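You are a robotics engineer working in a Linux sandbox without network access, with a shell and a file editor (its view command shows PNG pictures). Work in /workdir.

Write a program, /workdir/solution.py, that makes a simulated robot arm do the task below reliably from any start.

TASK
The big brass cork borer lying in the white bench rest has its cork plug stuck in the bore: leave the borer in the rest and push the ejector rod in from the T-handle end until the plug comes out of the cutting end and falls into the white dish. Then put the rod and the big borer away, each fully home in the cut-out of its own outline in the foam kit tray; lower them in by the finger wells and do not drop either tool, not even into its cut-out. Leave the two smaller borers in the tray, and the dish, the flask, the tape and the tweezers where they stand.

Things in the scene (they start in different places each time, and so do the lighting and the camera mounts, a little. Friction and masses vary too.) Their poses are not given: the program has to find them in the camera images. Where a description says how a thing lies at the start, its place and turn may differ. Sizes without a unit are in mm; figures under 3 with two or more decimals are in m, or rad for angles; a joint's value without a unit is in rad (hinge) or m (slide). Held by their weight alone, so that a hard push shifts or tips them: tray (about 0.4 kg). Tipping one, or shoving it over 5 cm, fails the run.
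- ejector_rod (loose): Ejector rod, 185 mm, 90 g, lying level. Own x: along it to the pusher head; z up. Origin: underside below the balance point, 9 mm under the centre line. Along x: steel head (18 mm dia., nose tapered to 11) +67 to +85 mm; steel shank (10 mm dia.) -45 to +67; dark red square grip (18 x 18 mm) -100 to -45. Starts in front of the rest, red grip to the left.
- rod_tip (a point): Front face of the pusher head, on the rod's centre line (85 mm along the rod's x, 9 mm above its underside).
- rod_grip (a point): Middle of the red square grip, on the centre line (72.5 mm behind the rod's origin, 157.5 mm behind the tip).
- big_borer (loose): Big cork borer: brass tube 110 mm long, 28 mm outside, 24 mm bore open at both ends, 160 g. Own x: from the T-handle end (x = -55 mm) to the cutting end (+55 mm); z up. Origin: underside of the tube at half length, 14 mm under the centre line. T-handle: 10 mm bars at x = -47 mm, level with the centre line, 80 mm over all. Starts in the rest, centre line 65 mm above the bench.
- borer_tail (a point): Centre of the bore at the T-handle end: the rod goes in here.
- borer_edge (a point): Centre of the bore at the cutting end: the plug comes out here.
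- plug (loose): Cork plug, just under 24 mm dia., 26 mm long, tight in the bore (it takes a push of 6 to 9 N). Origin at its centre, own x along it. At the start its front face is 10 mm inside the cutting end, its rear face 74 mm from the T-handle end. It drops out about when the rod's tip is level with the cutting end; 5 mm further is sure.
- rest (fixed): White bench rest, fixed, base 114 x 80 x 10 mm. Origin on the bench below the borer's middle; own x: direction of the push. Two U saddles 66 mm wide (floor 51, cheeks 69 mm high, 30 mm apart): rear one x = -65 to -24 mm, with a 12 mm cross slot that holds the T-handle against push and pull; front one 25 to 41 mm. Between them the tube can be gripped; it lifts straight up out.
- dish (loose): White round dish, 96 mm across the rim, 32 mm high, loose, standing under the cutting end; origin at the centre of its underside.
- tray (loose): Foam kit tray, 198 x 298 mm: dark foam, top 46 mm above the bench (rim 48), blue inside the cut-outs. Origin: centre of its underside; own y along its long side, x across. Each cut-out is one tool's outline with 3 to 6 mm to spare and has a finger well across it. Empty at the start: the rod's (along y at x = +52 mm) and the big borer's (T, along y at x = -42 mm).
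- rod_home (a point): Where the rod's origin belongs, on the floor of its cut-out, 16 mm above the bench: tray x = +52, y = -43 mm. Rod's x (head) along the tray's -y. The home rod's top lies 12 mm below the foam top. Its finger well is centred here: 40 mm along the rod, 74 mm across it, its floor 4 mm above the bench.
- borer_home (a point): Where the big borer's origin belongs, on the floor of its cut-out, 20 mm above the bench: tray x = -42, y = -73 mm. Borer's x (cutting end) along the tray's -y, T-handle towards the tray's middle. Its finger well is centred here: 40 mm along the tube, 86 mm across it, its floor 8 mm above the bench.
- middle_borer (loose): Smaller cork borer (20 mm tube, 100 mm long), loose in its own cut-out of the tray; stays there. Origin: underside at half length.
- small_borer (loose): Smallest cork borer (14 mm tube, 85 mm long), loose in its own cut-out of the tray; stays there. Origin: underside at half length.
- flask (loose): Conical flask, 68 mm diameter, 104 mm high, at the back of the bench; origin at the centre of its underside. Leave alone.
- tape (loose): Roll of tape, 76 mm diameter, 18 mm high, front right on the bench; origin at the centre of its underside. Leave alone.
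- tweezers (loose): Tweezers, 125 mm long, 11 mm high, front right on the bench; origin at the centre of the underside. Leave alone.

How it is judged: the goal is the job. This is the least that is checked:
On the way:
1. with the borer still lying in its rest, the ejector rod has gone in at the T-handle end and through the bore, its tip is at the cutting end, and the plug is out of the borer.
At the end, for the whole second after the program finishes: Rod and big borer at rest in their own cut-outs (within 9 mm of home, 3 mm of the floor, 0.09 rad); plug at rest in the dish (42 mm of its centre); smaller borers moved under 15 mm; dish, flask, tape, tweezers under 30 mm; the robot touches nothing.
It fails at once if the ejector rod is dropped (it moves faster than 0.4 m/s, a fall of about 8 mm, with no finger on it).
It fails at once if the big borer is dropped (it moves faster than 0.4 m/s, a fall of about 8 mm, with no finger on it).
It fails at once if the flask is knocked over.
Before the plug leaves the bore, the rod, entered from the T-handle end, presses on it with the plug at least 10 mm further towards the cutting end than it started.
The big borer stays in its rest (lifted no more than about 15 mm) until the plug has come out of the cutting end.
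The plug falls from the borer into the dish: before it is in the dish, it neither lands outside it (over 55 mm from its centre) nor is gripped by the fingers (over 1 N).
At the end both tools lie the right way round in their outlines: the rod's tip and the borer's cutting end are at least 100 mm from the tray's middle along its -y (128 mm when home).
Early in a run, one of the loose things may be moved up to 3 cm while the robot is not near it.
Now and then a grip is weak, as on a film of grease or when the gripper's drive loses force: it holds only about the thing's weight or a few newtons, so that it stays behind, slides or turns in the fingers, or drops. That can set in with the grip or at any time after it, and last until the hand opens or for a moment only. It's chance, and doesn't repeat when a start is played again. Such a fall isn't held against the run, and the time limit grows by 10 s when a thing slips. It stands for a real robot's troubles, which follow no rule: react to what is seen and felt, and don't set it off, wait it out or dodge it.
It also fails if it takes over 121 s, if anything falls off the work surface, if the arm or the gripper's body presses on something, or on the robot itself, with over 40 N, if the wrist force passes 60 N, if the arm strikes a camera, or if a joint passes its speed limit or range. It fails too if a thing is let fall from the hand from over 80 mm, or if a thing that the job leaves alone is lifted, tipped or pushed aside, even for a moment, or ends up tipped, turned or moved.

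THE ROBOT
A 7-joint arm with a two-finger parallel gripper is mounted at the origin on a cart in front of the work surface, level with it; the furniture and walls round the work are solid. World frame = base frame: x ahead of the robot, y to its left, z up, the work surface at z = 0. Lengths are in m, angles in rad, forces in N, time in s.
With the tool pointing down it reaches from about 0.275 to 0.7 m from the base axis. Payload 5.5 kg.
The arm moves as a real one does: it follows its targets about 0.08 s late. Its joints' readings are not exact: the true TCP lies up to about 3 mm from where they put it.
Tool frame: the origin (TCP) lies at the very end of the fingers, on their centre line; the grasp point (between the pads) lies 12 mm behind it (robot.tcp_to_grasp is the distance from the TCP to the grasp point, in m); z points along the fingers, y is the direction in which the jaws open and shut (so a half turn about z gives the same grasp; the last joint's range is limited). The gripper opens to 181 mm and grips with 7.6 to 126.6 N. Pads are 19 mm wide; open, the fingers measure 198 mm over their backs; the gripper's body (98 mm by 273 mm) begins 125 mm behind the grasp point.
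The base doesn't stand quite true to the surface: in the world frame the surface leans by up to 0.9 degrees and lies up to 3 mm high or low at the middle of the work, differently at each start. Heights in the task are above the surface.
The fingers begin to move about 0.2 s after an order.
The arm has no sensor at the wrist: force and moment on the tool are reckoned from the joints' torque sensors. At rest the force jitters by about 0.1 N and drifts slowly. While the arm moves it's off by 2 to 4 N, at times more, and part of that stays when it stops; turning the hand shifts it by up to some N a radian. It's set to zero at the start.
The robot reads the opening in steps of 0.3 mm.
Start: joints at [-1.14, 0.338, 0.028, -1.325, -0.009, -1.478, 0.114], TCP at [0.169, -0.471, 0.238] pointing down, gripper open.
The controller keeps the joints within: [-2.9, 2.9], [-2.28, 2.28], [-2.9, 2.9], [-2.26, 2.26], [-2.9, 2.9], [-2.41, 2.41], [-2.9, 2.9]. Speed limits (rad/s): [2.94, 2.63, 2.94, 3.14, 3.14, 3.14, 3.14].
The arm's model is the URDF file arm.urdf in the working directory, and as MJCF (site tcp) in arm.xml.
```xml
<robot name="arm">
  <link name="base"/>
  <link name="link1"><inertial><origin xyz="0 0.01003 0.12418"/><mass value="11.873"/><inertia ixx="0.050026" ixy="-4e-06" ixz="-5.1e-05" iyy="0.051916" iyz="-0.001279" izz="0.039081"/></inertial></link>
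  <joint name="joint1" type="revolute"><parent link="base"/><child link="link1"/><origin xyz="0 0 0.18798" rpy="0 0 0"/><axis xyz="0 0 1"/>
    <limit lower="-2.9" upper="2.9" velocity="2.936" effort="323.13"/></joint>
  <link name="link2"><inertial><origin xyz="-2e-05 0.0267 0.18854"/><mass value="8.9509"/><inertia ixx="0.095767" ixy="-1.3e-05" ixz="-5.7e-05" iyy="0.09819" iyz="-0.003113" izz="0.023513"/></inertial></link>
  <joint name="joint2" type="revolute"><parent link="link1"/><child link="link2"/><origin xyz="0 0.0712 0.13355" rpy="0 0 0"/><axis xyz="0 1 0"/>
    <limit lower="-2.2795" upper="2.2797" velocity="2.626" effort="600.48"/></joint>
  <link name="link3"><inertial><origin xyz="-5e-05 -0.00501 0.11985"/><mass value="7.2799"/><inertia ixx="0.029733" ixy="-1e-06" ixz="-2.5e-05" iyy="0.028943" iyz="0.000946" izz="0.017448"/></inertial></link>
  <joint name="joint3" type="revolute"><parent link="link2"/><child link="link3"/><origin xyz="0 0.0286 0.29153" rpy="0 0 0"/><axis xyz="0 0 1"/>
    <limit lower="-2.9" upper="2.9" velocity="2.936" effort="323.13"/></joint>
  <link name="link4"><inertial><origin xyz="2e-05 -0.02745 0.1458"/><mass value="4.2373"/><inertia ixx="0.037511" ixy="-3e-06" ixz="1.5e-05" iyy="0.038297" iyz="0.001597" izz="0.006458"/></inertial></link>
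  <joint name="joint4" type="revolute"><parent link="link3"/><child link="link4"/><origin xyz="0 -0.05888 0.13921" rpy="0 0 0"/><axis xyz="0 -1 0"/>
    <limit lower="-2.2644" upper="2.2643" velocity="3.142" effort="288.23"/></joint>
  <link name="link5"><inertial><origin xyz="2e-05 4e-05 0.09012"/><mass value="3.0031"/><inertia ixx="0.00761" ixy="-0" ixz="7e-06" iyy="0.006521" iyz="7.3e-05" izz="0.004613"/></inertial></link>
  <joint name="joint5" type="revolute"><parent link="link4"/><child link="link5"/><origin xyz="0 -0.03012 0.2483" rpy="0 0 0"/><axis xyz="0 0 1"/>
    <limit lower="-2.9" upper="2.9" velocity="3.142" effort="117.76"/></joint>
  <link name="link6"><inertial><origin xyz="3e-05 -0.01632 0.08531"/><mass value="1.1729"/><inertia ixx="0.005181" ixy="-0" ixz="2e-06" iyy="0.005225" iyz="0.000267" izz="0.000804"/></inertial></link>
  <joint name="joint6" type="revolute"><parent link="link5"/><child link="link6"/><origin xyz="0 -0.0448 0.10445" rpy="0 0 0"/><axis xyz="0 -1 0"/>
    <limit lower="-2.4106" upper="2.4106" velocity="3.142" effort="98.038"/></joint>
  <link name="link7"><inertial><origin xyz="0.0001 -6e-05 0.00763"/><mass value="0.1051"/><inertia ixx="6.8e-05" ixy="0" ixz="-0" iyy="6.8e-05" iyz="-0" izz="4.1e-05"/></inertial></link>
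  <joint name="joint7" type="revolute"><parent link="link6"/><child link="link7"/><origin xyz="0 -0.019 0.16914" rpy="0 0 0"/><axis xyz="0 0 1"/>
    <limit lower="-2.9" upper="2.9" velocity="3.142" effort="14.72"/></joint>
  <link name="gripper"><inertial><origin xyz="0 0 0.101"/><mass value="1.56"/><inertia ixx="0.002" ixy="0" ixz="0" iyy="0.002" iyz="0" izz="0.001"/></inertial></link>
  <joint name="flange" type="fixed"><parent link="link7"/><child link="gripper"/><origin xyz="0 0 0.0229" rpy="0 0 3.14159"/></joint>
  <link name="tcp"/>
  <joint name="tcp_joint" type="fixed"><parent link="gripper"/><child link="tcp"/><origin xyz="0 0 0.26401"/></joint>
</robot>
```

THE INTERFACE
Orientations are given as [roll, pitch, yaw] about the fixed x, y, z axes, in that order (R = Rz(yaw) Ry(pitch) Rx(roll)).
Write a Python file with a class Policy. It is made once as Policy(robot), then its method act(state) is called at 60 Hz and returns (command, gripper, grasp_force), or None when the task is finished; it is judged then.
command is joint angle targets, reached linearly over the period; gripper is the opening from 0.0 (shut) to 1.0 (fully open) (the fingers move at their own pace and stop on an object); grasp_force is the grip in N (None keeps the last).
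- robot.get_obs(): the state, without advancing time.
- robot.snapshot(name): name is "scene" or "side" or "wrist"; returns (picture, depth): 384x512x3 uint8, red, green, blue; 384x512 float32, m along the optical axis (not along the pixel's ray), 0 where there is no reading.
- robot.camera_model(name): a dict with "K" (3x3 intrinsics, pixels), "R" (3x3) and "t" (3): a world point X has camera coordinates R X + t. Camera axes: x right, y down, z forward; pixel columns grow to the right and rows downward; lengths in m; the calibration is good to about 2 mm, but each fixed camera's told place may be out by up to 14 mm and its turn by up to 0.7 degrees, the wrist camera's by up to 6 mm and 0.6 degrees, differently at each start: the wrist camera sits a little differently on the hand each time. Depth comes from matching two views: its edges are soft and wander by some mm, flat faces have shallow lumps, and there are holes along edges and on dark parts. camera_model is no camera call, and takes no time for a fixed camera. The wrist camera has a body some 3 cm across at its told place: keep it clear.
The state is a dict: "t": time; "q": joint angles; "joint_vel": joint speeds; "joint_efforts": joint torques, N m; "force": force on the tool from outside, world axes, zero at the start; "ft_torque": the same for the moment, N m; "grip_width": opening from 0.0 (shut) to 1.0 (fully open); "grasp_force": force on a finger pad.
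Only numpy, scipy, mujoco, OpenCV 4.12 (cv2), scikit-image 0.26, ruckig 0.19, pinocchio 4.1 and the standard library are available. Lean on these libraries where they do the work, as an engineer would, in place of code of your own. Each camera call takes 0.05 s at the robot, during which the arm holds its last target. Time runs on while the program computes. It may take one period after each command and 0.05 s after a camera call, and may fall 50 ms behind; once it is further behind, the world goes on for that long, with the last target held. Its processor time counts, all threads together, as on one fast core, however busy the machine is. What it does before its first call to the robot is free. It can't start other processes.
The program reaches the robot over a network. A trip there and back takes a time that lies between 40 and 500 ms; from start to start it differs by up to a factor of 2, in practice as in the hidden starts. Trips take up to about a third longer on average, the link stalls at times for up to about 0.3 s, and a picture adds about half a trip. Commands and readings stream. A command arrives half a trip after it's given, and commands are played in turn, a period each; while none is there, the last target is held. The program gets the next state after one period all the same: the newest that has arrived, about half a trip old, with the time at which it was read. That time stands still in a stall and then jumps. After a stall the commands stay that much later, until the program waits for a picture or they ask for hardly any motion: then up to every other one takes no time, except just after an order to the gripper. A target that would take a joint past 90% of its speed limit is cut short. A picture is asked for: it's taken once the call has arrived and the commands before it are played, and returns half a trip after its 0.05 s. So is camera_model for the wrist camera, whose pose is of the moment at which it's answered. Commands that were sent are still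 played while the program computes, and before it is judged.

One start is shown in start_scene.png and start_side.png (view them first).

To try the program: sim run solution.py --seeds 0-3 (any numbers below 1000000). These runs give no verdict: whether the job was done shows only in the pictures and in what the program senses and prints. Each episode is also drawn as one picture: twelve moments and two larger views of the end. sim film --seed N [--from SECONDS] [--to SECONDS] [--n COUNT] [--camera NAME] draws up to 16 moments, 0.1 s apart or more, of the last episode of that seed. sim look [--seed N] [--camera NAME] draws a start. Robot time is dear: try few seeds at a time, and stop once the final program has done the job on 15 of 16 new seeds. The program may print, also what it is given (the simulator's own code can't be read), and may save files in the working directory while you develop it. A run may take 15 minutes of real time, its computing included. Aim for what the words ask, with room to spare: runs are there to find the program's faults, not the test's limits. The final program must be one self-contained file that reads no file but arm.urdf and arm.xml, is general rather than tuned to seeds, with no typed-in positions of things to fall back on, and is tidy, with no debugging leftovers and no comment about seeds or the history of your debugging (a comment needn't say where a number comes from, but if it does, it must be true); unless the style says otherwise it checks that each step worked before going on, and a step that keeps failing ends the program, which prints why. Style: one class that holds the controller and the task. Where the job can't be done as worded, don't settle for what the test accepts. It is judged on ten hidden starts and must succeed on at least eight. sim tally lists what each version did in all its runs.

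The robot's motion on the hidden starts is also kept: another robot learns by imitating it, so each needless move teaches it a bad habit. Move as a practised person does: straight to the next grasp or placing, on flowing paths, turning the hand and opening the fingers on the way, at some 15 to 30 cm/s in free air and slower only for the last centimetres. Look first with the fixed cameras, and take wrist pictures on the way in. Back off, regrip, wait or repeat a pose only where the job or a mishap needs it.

View /workdir/start_scene.png

View /workdir/start_side.png

```bash
cd /workdir; ls -la; cat arm.xml; sim --help; nproc; which python python3
```

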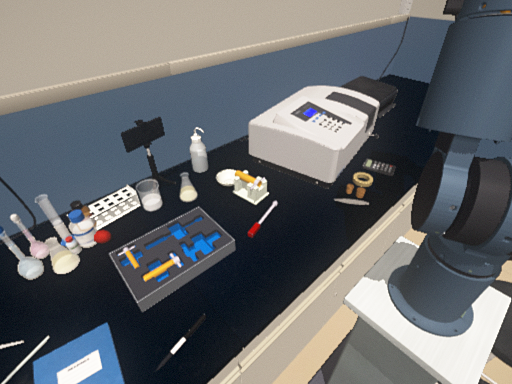

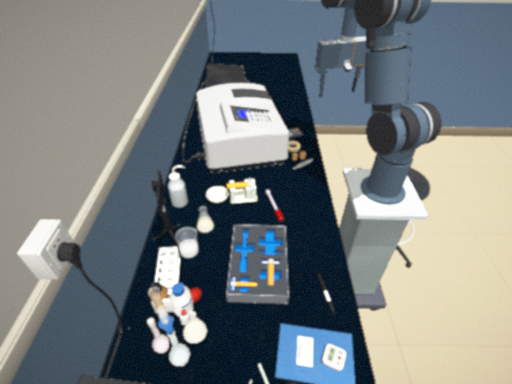

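```text
total 668
drwxr-xr-x  3 agent agent   4096 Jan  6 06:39 .
drwxr-xr-x 23 root  root    4096 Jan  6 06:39 ..
-rw-r--r--  1 agent agent   3493 Jan  1  1970 arm.urdf
-rw-r--r--  1 agent agent   2426 Jan  1  1970 arm.xml
drwxr-xr-x  2 agent agent   4096 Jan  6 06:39 pics
-rw-r--r--  1 agent agent 333580 Jan  1  1970 start_scene.png
-rw-r--r--  1 agent agent 324949 Jan  1  1970 start_side.png
<mujoco model="arm">
  <compiler angle="radian" eulerseq="XYZ"/>
  <worldbody>
    <body name="link1" pos="0 0 0.18798" euler="0 0 0">
      <joint name="joint1" axis="0 0 1" range="-2.9 2.9" armature="12.3"/>
      <inertial pos="0 0.01003 0.12418" mass="11.873" fullinertia="0.050026 0.051916 0.039081 -4e-06 -5.1e-05 -0.001279"/>
      <body name="link2" pos="0 0.0712 0.13355" euler="0 0 0">
        <joint name="joint2" axis="0 1 0" range="-2.2795 2.2797" armature="33.9"/>
        <inertial pos="-2e-05 0.0267 0.18854" mass="8.9509" fullinertia="0.095767 0.09819 0.023513 -1.3e-05 -5.7e-05 -0.003113"/>
        <body name="link3" pos="0 0.0286 0.29153" euler="0 0 0">
          <joint name="joint3" axis="0 0 1" range="-2.9 2.9" armature="11.5"/>
          <inertial pos="-5e-05 -0.00501 0.11985" mass="7.2799" fullinertia="0.029733 0.028943 0.017448 -1e-06 -2.5e-05 0.000946"/>
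          <body name="link4" pos="0 -0.05888 0.13921" euler="0 0 0">
            <joint name="joint4" axis="0 -1 0" range="-2.2644 2.2643" armature="6.8"/>
            <inertial pos="2e-05 -0.02745 0.1458" mass="4.2373" fullinertia="0.037511 0.038297 0.006458 -3e-06 1.5e-05 0.001597"/>
            <body name="link5" pos="0 -0.03012 0.2483" euler="0 0 0">
              <joint name="joint5" axis="0 0 1" range="-2.9 2.9" armature="0.751"/>
              <inertial pos="2e-05 4e-05 0.09012" mass="3.0031" fullinertia="0.00761 0.006521 0.004613 -0 7e-06 7.3e-05"/>
              <body name="link6" pos="0 -0.0448 0.10445" euler="0 0 0">
                <joint name="joint6" axis="0 -1 0" range="-2.4106 2.4106" armature="0.694"/>
                <inertial pos="3e-05 -0.01632 0.08531" mass="1.1729" fullinertia="0.005181 0.005225 0.000804 -0 2e-06 0.000267"/>
                <body name="link7" pos="0 -0.019 0.16914" euler="0 0 0">
                  <joint name="joint7" axis="0 0 1" range="-2.9 2.9" armature="0.0962"/>
                  <inertial pos="0.0001 -6e-05 0.00763" mass="0.1051" fullinertia="6.8e-05 6.8e-05 4.1e-05 0 -0 -0"/>
                  <body name="gripper" pos="0 0 0.0229" euler="0 0 3.14159">
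                    <inertial pos="0 0 0.101" mass="1.56" diaginertia="0.002 0.002 0.001"/>
                    <site name="tcp" pos="0 0 0.26401"/>
                  </body>
                </body>
              </body>
            </body>
          </body>
        </body>
      </body>
    </body>
  </worldbody>
</mujoco>usage: sim [-h] {run,look,film,tally} ...

positional arguments:
  {run,look,film,tally}

options:
  -h, --help            show this help message and exit
4
/bin/python
/bin/python3
```

```bash
cd /workdir; for c in run look film tally; do sim $c --help; done; ls pics; sim tally; python -c "import matplotlib; print(matplotlib.__version__)"; python -V
```

```bash
cd /workdir; python -c "
import cv2
a=cv2.imread('start_scene.png');b=cv2.imread('start_side.png')
cv2.imwrite('/tmp/a.png',cv2.resize(a[130:330,90:400],None,fx=4,fy=4,interpolation=cv2.INTER_CUBIC))
cv2.imwrite('/tmp/b.png',cv2.resize(b[130:320,150:340],None,fx=5,fy=5,interpolation=cv2.INTER_CUBIC))
"
```

View /tmp/a.png

View /tmp/b.png

```text
usage: sim run [-h] [--seeds SEEDS] [--film] program

positional arguments:
  program

options:
  -h, --help     show this help message and exit
  --seeds SEEDS
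  --film
usage: sim look [-h] [--seed SEED] [--camera CAMERA]

options:
  -h, --help       show this help message and exit
  --seed SEED
  --camera CAMERA
usage: sim film [-h] [--seed SEED] [--from START] [--to STOP] [--n N]
                [--camera CAMERA]

options:
  -h, --help       show this help message and exit
  --seed SEED
  --from START
  --to STOP
  --n N
  --camera CAMERA
usage: sim tally [-h] [program]

positional arguments:
  program

options:
  -h, --help  show this help message and exit
no runs yet
Python 3.13.15
Traceback (most recent call last):
  File "<string>", line 1, in <module>
    import matplotlib; print(matplotlib.__version__)
    ^^^^^^^^^^^^^^^^^
ModuleNotFoundError: No module named 'matplotlib'
```

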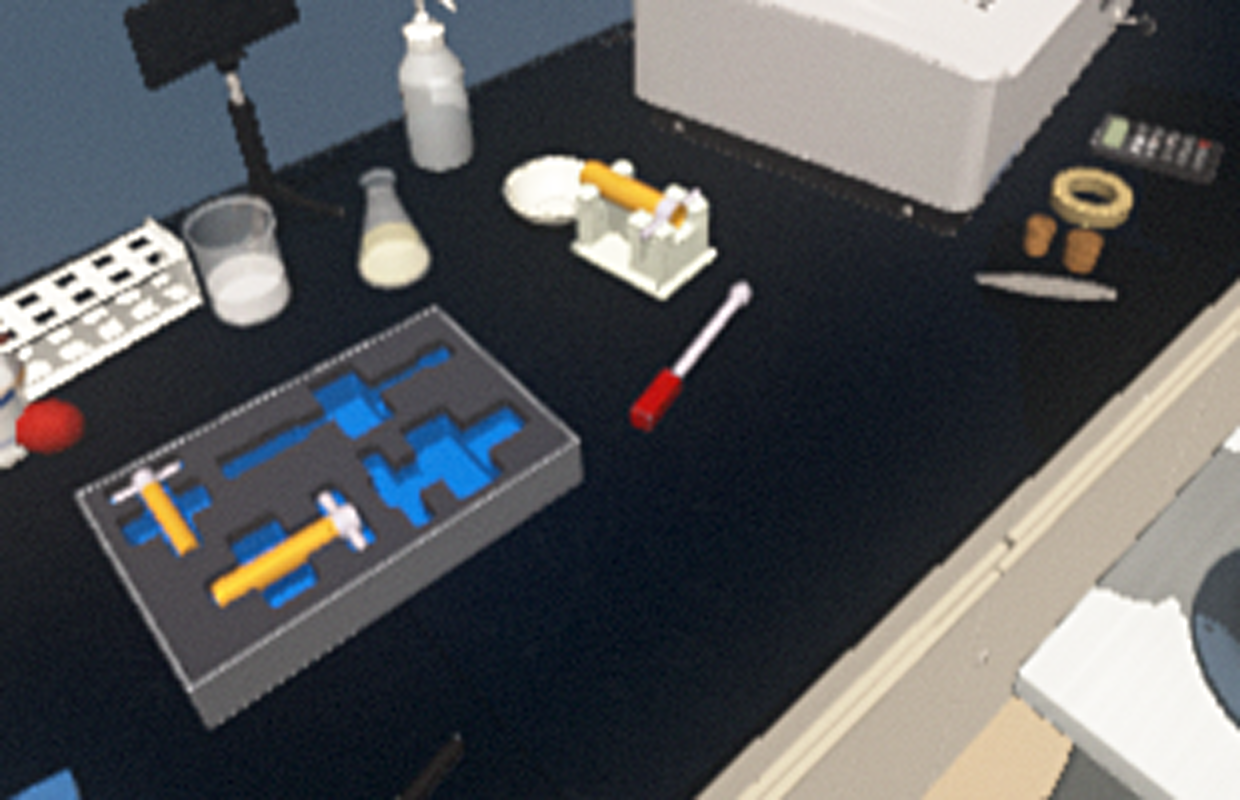

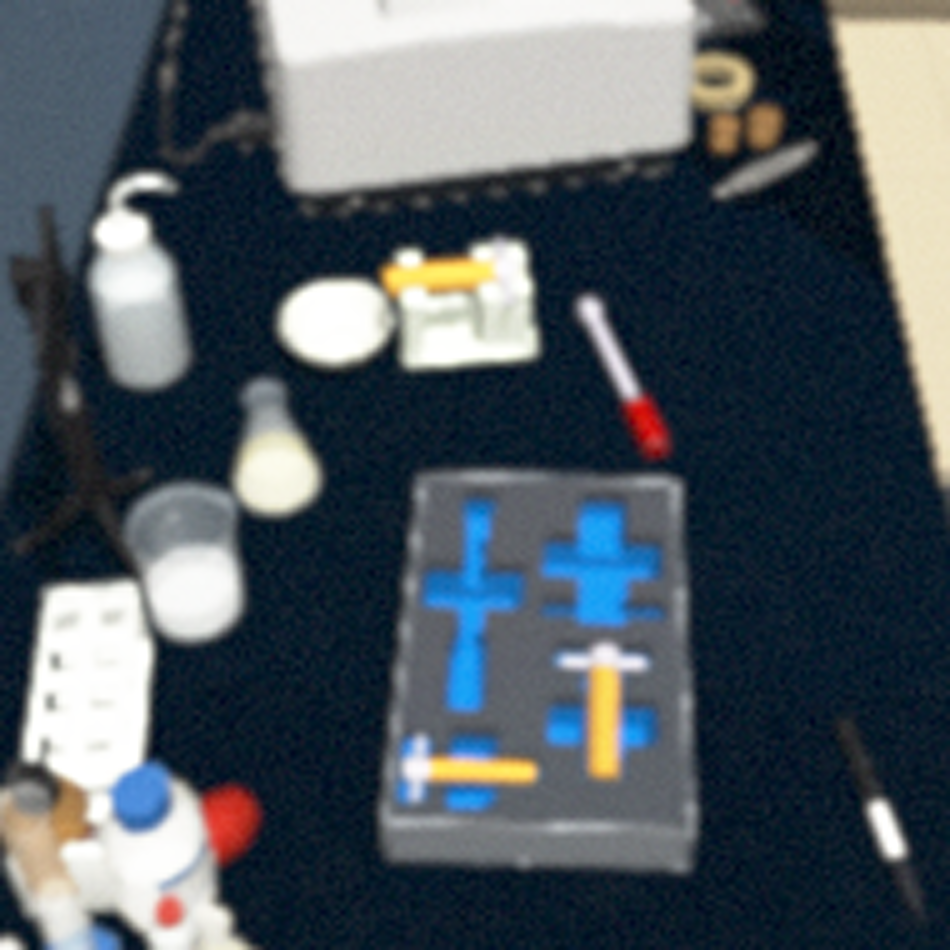

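```bash
cd /workdir; mkdir -p dev; cat > dev/probe.py <<'E'
import numpy as np, pickle, time
class Policy:
    def __init__(s, robot):
        s.r=robot; s.n=0
        print([a for a in dir(robot) if not a.startswith('_')], robot.tcp_to_grasp)
        o=robot.get_obs(); print(o); s.q=o['q']
        d={'obs':o}
        for c in ('scene','side','wrist'):
            d[c]=(robot.snapshot(c),robot.camera_model(c)); print(c,d[c][1],robot.get_obs()['t'])
        pickle.dump(d,open('dev/p_%d.pkl'%int(time.time()*10%1e6),'wb'))
    def act(s,st):
        s.n+=1
        if s.n<6: print(st['t'])
        if s.n>10: return None
        return s.q,1.0,None
E
sim run dev/probe.py --seeds 0-1; ls dev pics; for s in 2 3 4 5 6 7 8 9; do sim look --seed $s --camera side; done; sim look --seed 0 --camera wrist
```

```text
seed 0: ran (3.18 s)
  peaks (forces smoothed over 0.04 s; joint_speed as a share of its limit): {'wrist_N': 0.03, 'joint_speed': 0.0}
  printed:
    ['IKError', 'camera_model', 'get_obs', 'snapshot', 'tcp_to_grasp'] 0.0115
    {'t': 0.0, 'q': array([-1.14020077,  0.33866506,  0.02808993, -1.32553911, -0.00920162,
           -1.47851342,  0.1141078 ]), 'joint_vel': array([-0.00173711, -0.00058636, -0.00116666, -0.00023727,  0.00080551,
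            0.00269285,  0.00012696]), 'joint_efforts': array([-3.14757293e-01, -7.04181411e+01, -3.33107465e+00,  3.46694406e+01,
           -2.44090301e+00,  3.99318798e-02,  1.57579314e-02]), 'force': array([0., 0., 0.]), 'ft_torque': array([-0.00219739, -0.00142136, -0.00330523]), 'grasp_force': 0.0, 'grip_width': 0.9993696084936963}
    scene {'K': array([[276.81523517,   0.        , 256.31338927],
           [  0.        , 276.81523517, 191.16672247],
           [  0.        ,   0.        ,   1.        ]]), 'R': array([[-0.68830315, -0.72486564, -0.02843559],
           [-0.44911608,  0.4565901 , -0.76799754],
           [ 0.56967843, -0.51584424, -0.63982122]]), 't': array([0.4335213 , 0.25364351, 0.7232076 ])} 0.2667
    side {'K': array([[321.23843466,   0.        , 257.1455455 ],
           [  0.        , 321.23843466, 193.34459143],
           [  0.        ,   0.        ,   1.        ]]), 'R': array([[-9.99993980e-01,  9.55951703e-04, -3.33556693e-03],
           [ 3.12279122e-03,  6.67007595e-01, -7.45044372e-01],
           [ 1.51262204e-03, -7.45050303e-01, -6.67006565e-01]]), 't': array([ 0.5509105 , -0.01658328,  1.43943473])} 0.7583
    wrist {'K': array([[413.07292428,   0.        , 256.55365883],
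           [  0.        , 413.07292428, 191.8852282 ],
           [  0.        ,   0.        ,   1.        ]]), 'R': array([[-9.41818675e-01, -3.36120052e-01,  9.45808959e-04],
           [-3.27982282e-01,  9.19624601e-01,  2.16143973e-01],
           [-7.35201126e-02,  2.03258222e-01, -9.76361044e-01]]), 't': array([-0.01930299,  0.46116249,  0.59523295])} 1.4583
    1.4583
    1.475
    1.475
    1.4833
    1.5
seed 1: ran (3.0 s)
  peaks (forces smoothed over 0.04 s; joint_speed as a share of its limit): {'wrist_N': 0.05, 'joint_speed': 0.0}
  printed:
    ['IKError', 'camera_model', 'get_obs', 'snapshot', 'tcp_to_grasp'] 0.0115
    {'t': 0.0, 'q': array([-1.14020503,  0.33867543,  0.02807384, -1.32554348, -0.00920459,
           -1.47849937,  0.11409781]), 'joint_vel': array([-1.33732877e-03, -7.66486062e-05,  1.68272122e-03,  1.28112888e-03,
            1.33447513e-03,  1.57128602e-03,  7.59751268e-04]), 'joint_efforts': array([ 5.64032006e-01, -5.46959637e+01, -2.94904863e+00,  2.57892398e+01,
           -1.68477994e+00,  3.11749554e-02,  1.56703787e-02]), 'force': array([0., 0., 0.]), 'ft_torque': array([ 0.00326163, -0.00746247,  0.00220785]), 'grasp_force': 0.0, 'grip_width': 0.9993696084936963}
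    scene {'K': array([[276.81523517,   0.        , 256.31338927],
           [  0.        , 276.81523517, 191.16672247],
           [  0.        ,   0.        ,   1.        ]]), 'R': array([[-6.47441330e-01, -7.62114918e-01,  7.58576064e-04],
           [-4.86261182e-01,  4.12327803e-01, -7.70412777e-01],
           [ 5.86830288e-01, -4.99165939e-01, -6.37544962e-01]]), 't': array([0.47361338, 0.27865875, 0.70575038])} 0.2833
    side {'K': array([[321.23843466,   0.        , 257.1455455 ],
           [  0.        , 321.23843466, 193.34459143],
           [  0.        ,   0.        ,   1.        ]]), 'R': array([[-0.99973566,  0.0208831 ,  0.00961841],
           [ 0.00673776,  0.66608191, -0.74584817],
           [-0.02198227, -0.7455862 , -0.66604654]]), 't': array([ 0.54601261, -0.01644205,  1.47036286])} 0.6583
    wrist {'K': array([[413.07292428,   0.        , 256.55365883],
           [  0.        , 413.07292428, 191.8852282 ],
           [  0.        ,   0.        ,   1.        ]]), 'R': array([[-9.41824491e-01, -3.36103732e-01,  9.53505451e-04],
           [-3.27964528e-01,  9.19630142e-01,  2.16147336e-01],
           [-7.35247986e-02,  2.03260139e-01, -9.76360292e-01]]), 't': array([-0.0193044 ,  0.46116288,  0.59522798])} 1.3083
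    1.3083
    1.325
    1.3417
    1.3583
    1.375
seed 0 drawn, picture: /workdir/pics/film_2_0.png
seed 1 drawn, picture: /workdir/pics/film_2_1.png
2 run
dev:
p_176043.pkl
p_176046.pkl
probe.py

pics:
film_2_0.png
film_2_1.png
picture: /workdir/pics/look_1.png
picture: /workdir/pics/look_2.png
picture: /workdir/pics/look_3.png
picture: /workdir/pics/look_4.png
picture: /workdir/pics/look_5.png
picture: /workdir/pics/look_6.png
picture: /workdir/pics/look_7.png
picture: /workdir/pics/look_8.png
picture: /workdir/pics/look_9.png
```

```bash
cd /workdir; python -c "
import cv2,numpy as np
ims=[cv2.imread('pics/look_%d.png'%i) for i in range(1,9)];print(ims[0].shape)
h,w=ims[0].shape[:2];s=w/512
ims=[cv2.resize(a[int(110*s):int(340*s),int(140*s):int(370*s)],(460,460)) for a in ims]
cv2.imwrite('/tmp/a.png',np.vstack([np.hstack(ims[:4]),np.hstack(ims[4:])]))
"
```

View /tmp/a.png

View /workdir/pics/look_9.png

View /workdir/pics/film_2_0.png

```text
(384, 512, 3)
```

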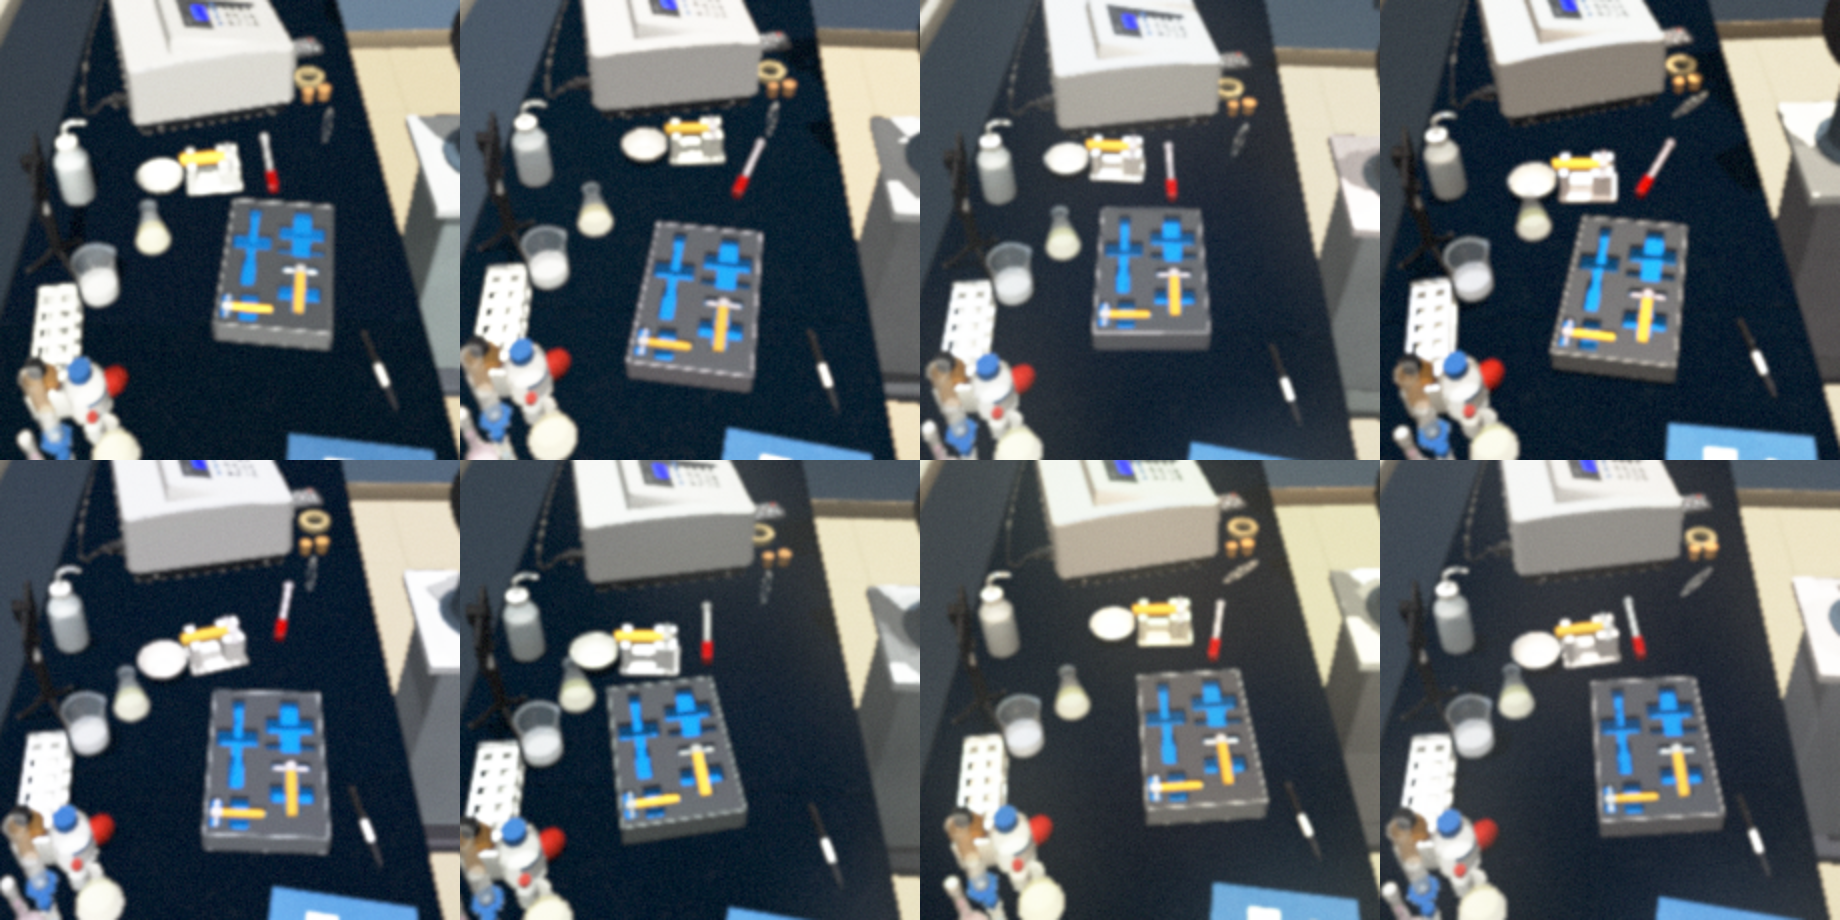

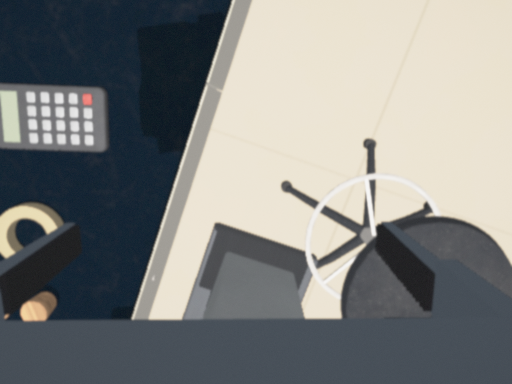

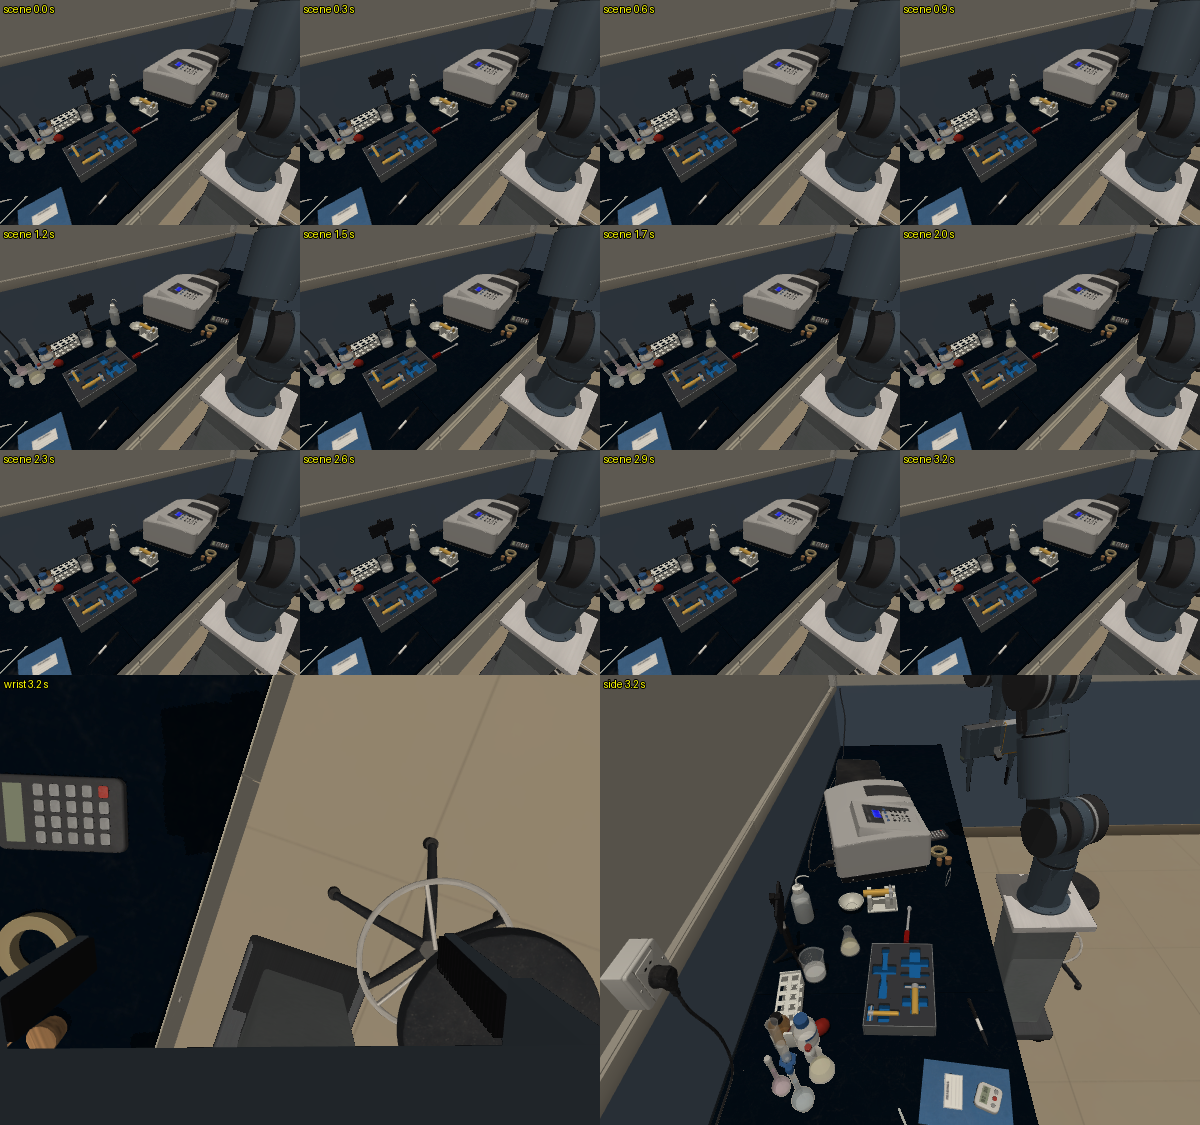

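```bash
cd /workdir; cat > dev/geo.py <<'E'
import pickle,glob,numpy as np,cv2,mujoco
np.set_printoptions(precision=4,suppress=True)
m=mujoco.MjModel.from_xml_path('arm.xml');d=mujoco.MjData(m)
def fk(q):
    d.qpos[:]=q;mujoco.mj_kinematics(m,d);return d.site_xpos[0].copy(),d.site_xmat[0].reshape(3,3).copy()
def cloud(dep,c):
    v,u=np.indices(dep.shape);K=c['K']
    P=np.stack([(u-K[0,2])/K[0,0]*dep,(v-K[1,2])/K[1,1]*dep,dep],-1)
    return (P-c['t'])@c['R']
if __name__=='__main__':
  rows=[]
  for f in sorted(glob.glob('dev/p_*.pkl')):
    D=pickle.load(open(f,'rb'));p,R=fk(D['obs']['q']);print(p,R)
    c=D['wrist'][1];C=-c['R'].T@c['t'];print('cam in tool',R.T@(C-p),'\n',R.T@c['R'].T)
    row=[]
    for n in('scene','side'):
        (im,dep),c=D[n];print(n,-c['R'].T@c['t']);P=cloud(dep,c)
        o=np.zeros((600,450,3),np.uint8);h=o.copy()
        ok=dep>0;Q=P[ok];col=im[ok][:,::-1];i=np.argsort(Q[:,2])
        hc=cv2.applyColorMap(np.clip(Q[:,2]/.2*255+20,0,255).astype(np.uint8)[:,None],cv2.COLORMAP_TURBO)[:,0]
        for k in i:
            if Q[k,2]>.35 or Q[k,2]<-.05: continue
            pt=(int((Q[k,0]-.1)*500),int((.6-Q[k,1])*500))
            cv2.circle(o,pt,1,col[k].tolist(),-1);cv2.circle(h,pt,1,hc[k].tolist(),-1)
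        for a in(o,h):
            a[::50,::2]=90;a[::2,::50]=90
        row+=[o,h]
    rows.append(np.hstack(row))
    (im,dep),c=D['wrist'];P=(cloud(dep,c)-p)@R
    cv2.imwrite('/tmp/b.png',np.hstack([im[...,::-1],cv2.applyColorMap(np.clip(dep/.6*255,0,255).astype(np.uint8),cv2.COLORMAP_TURBO)]))
    for uv in[(70,240),(390,240),(250,340),(250,325),(420,280)]:print(uv,dep[uv[1],uv[0]],P[uv[1],uv[0]])
  cv2.imwrite('/tmp/a.png',np.vstack(rows))
E
python dev/geo.py
```

View /tmp/a.png

View /tmp/b.png

```text
[ 0.1685 -0.4705  0.238 ] [[ 0.3371 -0.9415 -0.0003]
 [-0.9415 -0.3371  0.001 ]
 [-0.001  -0.     -1.    ]]
cam in tool [ 0.0789  0.0195 -0.2435] 
 [[-0.0011 -0.9766 -0.2152]
 [ 1.     -0.0012  0.0007]
 [-0.001  -0.2152  0.9766]]
scene [0.028  0.5983 0.6643]
side [0.5783 1.0958 0.9618]
(70, 240) 0.2514749 [-0.0037 -0.0939 -0.0041]
(390, 240) 0.21771304 [ 0.0073  0.0899 -0.0364]
(250, 340) 0.08426039 [ 0.0313  0.0182 -0.1677]
(250, 325) 0.091590725 [ 0.0304  0.018  -0.1604]
(420, 280) 0.1771187 [ 0.0039  0.0896 -0.0788]
[ 0.1685 -0.4705  0.2381] [[ 0.3371 -0.9415 -0.0003]
 [-0.9415 -0.3371  0.001 ]
 [-0.001  -0.0001 -1.    ]]
cam in tool [ 0.0789  0.0195 -0.2435] 
 [[-0.001  -0.9766 -0.2152]
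 [ 1.     -0.0012  0.0008]
 [-0.001  -0.2152  0.9766]]
scene [0.0003 0.5715 0.6698]
side [0.5488 1.083  0.9496]
(70, 240) 0.23621474 [ 0.0014 -0.0871 -0.0187]
(390, 240) 0.22652303 [ 0.0044  0.0928 -0.0281]
(250, 340) 0.086015 [ 0.0303  0.0181 -0.1662]
(250, 325) 0.09264968 [ 0.0298  0.018  -0.1595]
(420, 280) 0.18551709 [ 0.0003  0.093  -0.0709]
```

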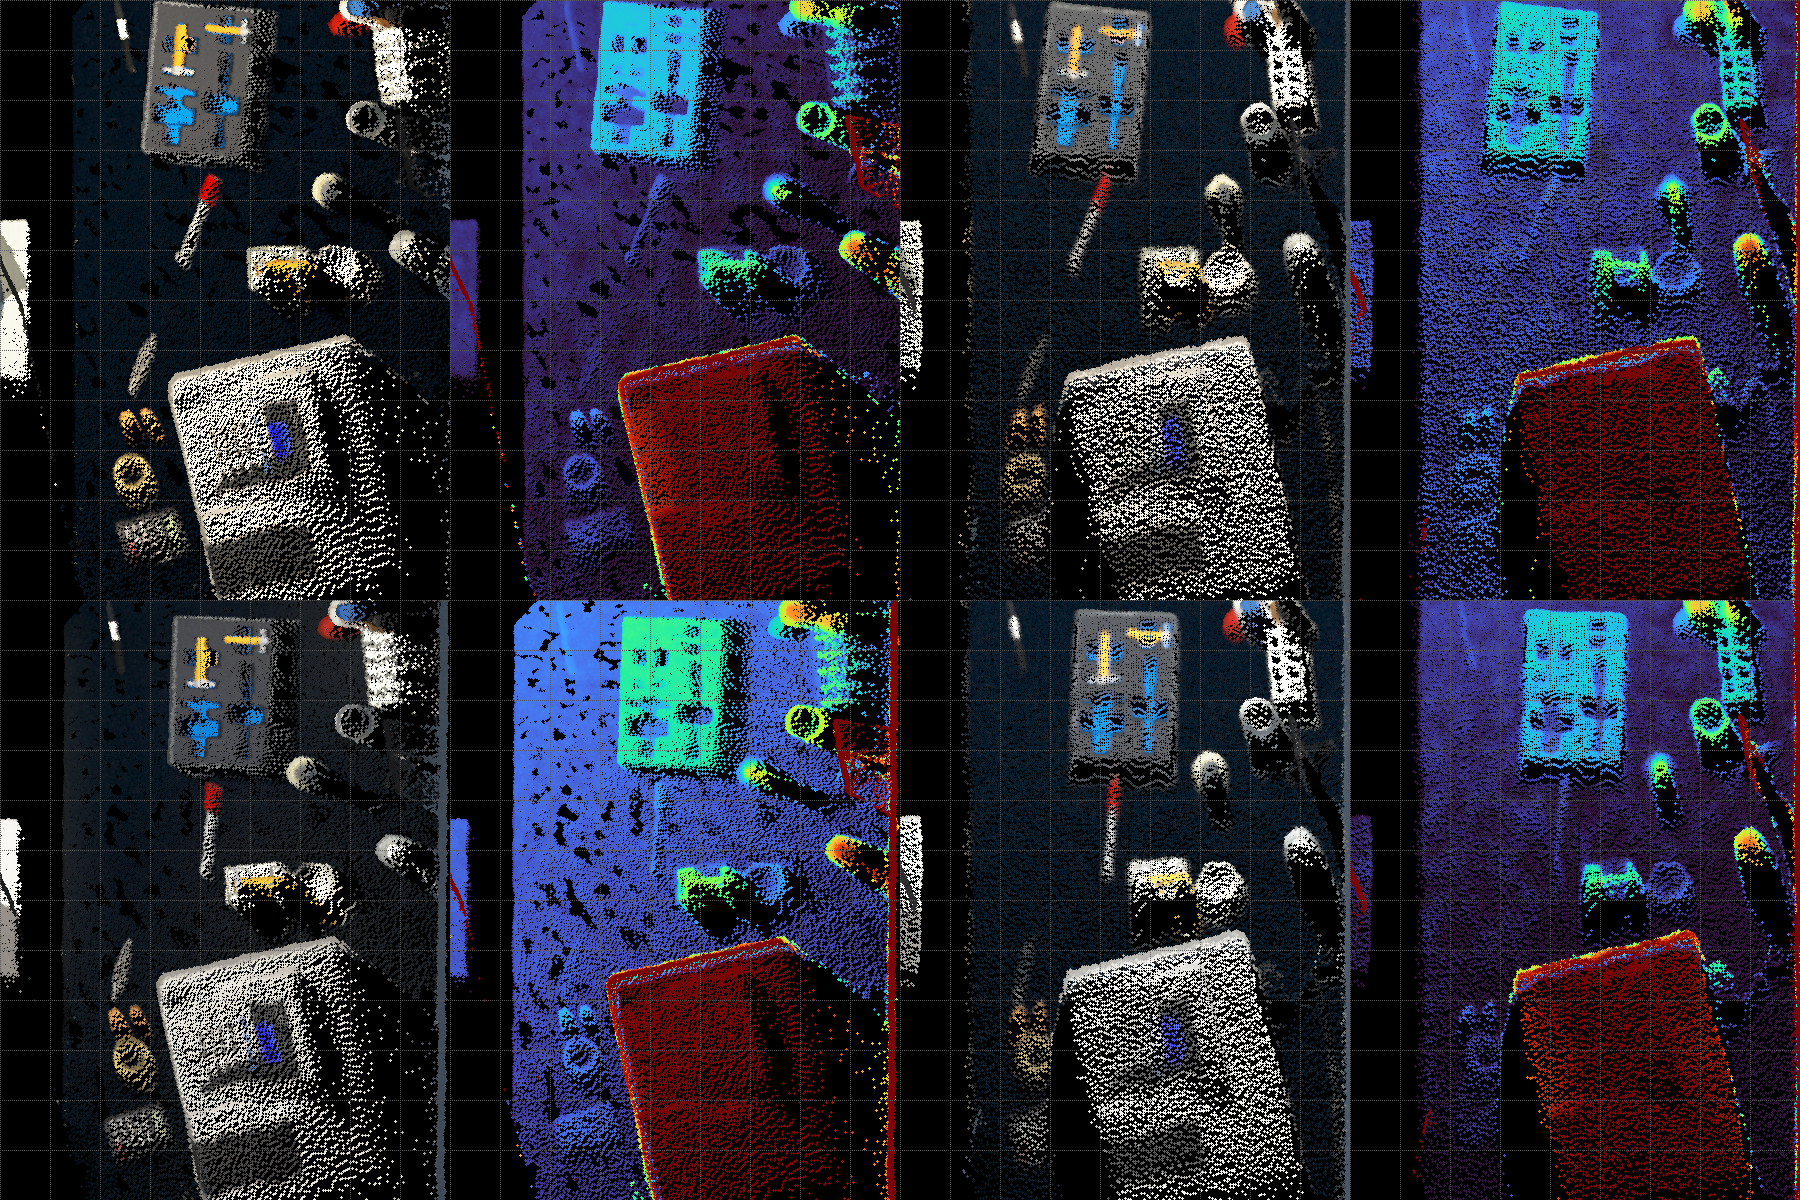

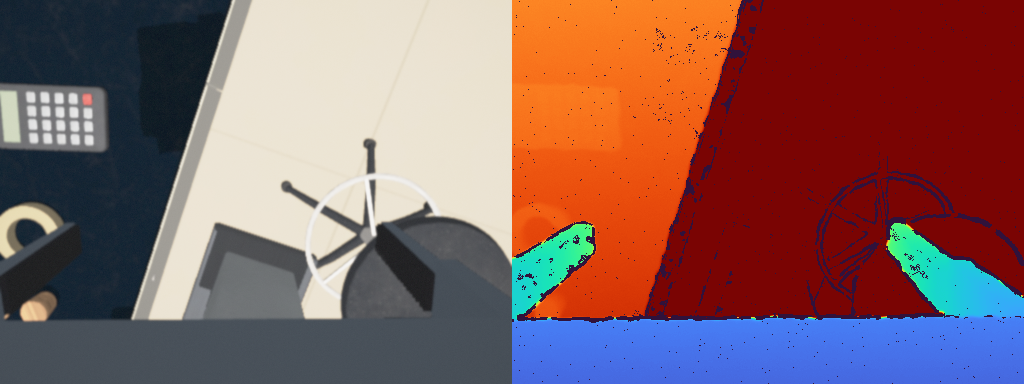

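```bash
cd /workdir; for s in 1 2 3 4 5 6 7 8; do sim look --seed $s --camera wrist; done >/dev/null; python -c "
import cv2,numpy as np
ims=[cv2.imread('pics/look_%d.png'%i) for i in range(9,18)]
ims=[(255*(a/255.)**.6).astype(np.uint8) for a in ims]
cv2.imwrite('/tmp/a.png',np.vstack([np.hstack(ims[i:i+3]) for i in (0,3,6)]))
"; cat > /tmp/h.py <<'E'
import sys;sys.path.insert(0,'dev')
from geo import *
np.set_printoptions(linewidth=200)
for f in sorted(glob.glob('dev/p_*.pkl')):
    D=pickle.load(open(f,'rb'));(im,dep),c=D['side'];P=cloud(dep,c)[dep>0]
    xs=np.arange(.36,.82,.03);print('    ',(xs*1000).astype(int))
    for y in np.arange(-.04,-.36,-.02):
        print('%5.2f'%y,np.array([int(1000*np.max(P[(abs(P[:,0]-x)<.015)&(abs(P[:,1]-y)<.01)&(P[:,2]<.3),2],initial=0)) for x in xs]))
E
python /tmp/h.py
```

View /tmp/a.png

```text
     [360 390 420 450 480 510 540 570 600 630 660 690 720 750 780 810]
-0.04 [ 4  3  3  6 10  6  5  6 17 17  6 13  4  0  0  0]
-0.06 [3 4 5 5 6 5 4 4 9 5 2 2 2 0 0 0]
-0.08 [  1   2   6   7   5   4   1   0   1   0   3   2 196 193 194  95]
-0.10 [  3   3  10   6   4   1   1   0 135 203 204 205 200 200 196 195]
-0.12 [  4   6   6   4   2  81 180 205 204 211 208 203 200 200 198 197]
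-0.14 [  5   7   6 193 200 200 204 205 211 221 226 233 211 200 198 199]
-0.16 [  6   8 167 198 200 201 206 209 220 225 231 239 228 200 198 197]
-0.18 [  9   7 176 196 196 198 206 214 219 228 231 235 232 202 197 197]
-0.20 [  6   8 174 188 192 197 206 214 219 226 233 237 233 200 195 195]
-0.22 [ 39  30  49 184 189 198 207 210 216 225 230 235 237 201 196 194]
-0.24 [ 32  33 156 187 190 197 202 208 217 224 229 234 240 199 198 193]
-0.26 [ 24  22 129 186 191 196 202 207 218 224 228 232 241 226 198 193]
-0.28 [ 20  10 124 182 191 195 204 210 216 223 224 233 238 233 202 197]
-0.30 [ 10   9   0 183 188 193 198 207 215 222 223 234 238 234 201 198]
-0.32 [ 21  23   0 178 186 189 199 206 216 217 220 232 236 234 201 200]
-0.34 [ 20  20  94 159 182 189 196 207 213 217 217 232 236 234 202 198]
     [360 390 420 450 480 510 540 570 600 630 660 690 720 750 780 810]
-0.04 [ 0  0  0  0  0  0  0 27  0  0  7  0  0  0  0  0]
-0.06 [  0   0   0   0   0   0   0   7   0   0   0   0   0 178 181   0]
-0.08 [  0   0   0   0   0   0   0   0   0   0  79 185 187 183 184 149]
-0.10 [  0   0   0   0   0   0   0  92 172 189 191 189 190 186 184 167]
-0.12 [  0   0   0   0 104 189 193 195 197 194 200 206 190 187 184 178]
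-0.14 [  0   0   0 172 185 190 195 199 198 208 219 223 199 188 185 180]
-0.16 [  0   0 161 178 189 192 195 201 206 210 217 223 217 189 184 179]
-0.18 [  0   0 163 175 183 190 195 200 205 210 218 222 220 188 185 180]
-0.20 [  0  13  77 171 182 186 195 199 203 209 214 221 219 184 183 183]
-0.22 [  9  11  10 170 178 184 194 195 203 208 211 217 219 185 183 180]
-0.24 [  0   4   9 169 179 182 187 191 199 208 212 215 220 190 181 177]
-0.26 [  0  14   0 168 178 183 185 191 196 207 211 216 220 196 181 179]
-0.28 [  0  11   0 166 175 178 184 188 195 206 210 215 221 207 182 178]
-0.30 [  0  10   0 162 171 177 180 187 194 202 208 215 216 216 182 177]
-0.32 [  4   9   0 156 169 173 179 186 192 198 206 213 216 216 183 182]
-0.34 [  3   6   0   0 165 173 180 186 189 199 203 208 209 215 191 183]
```

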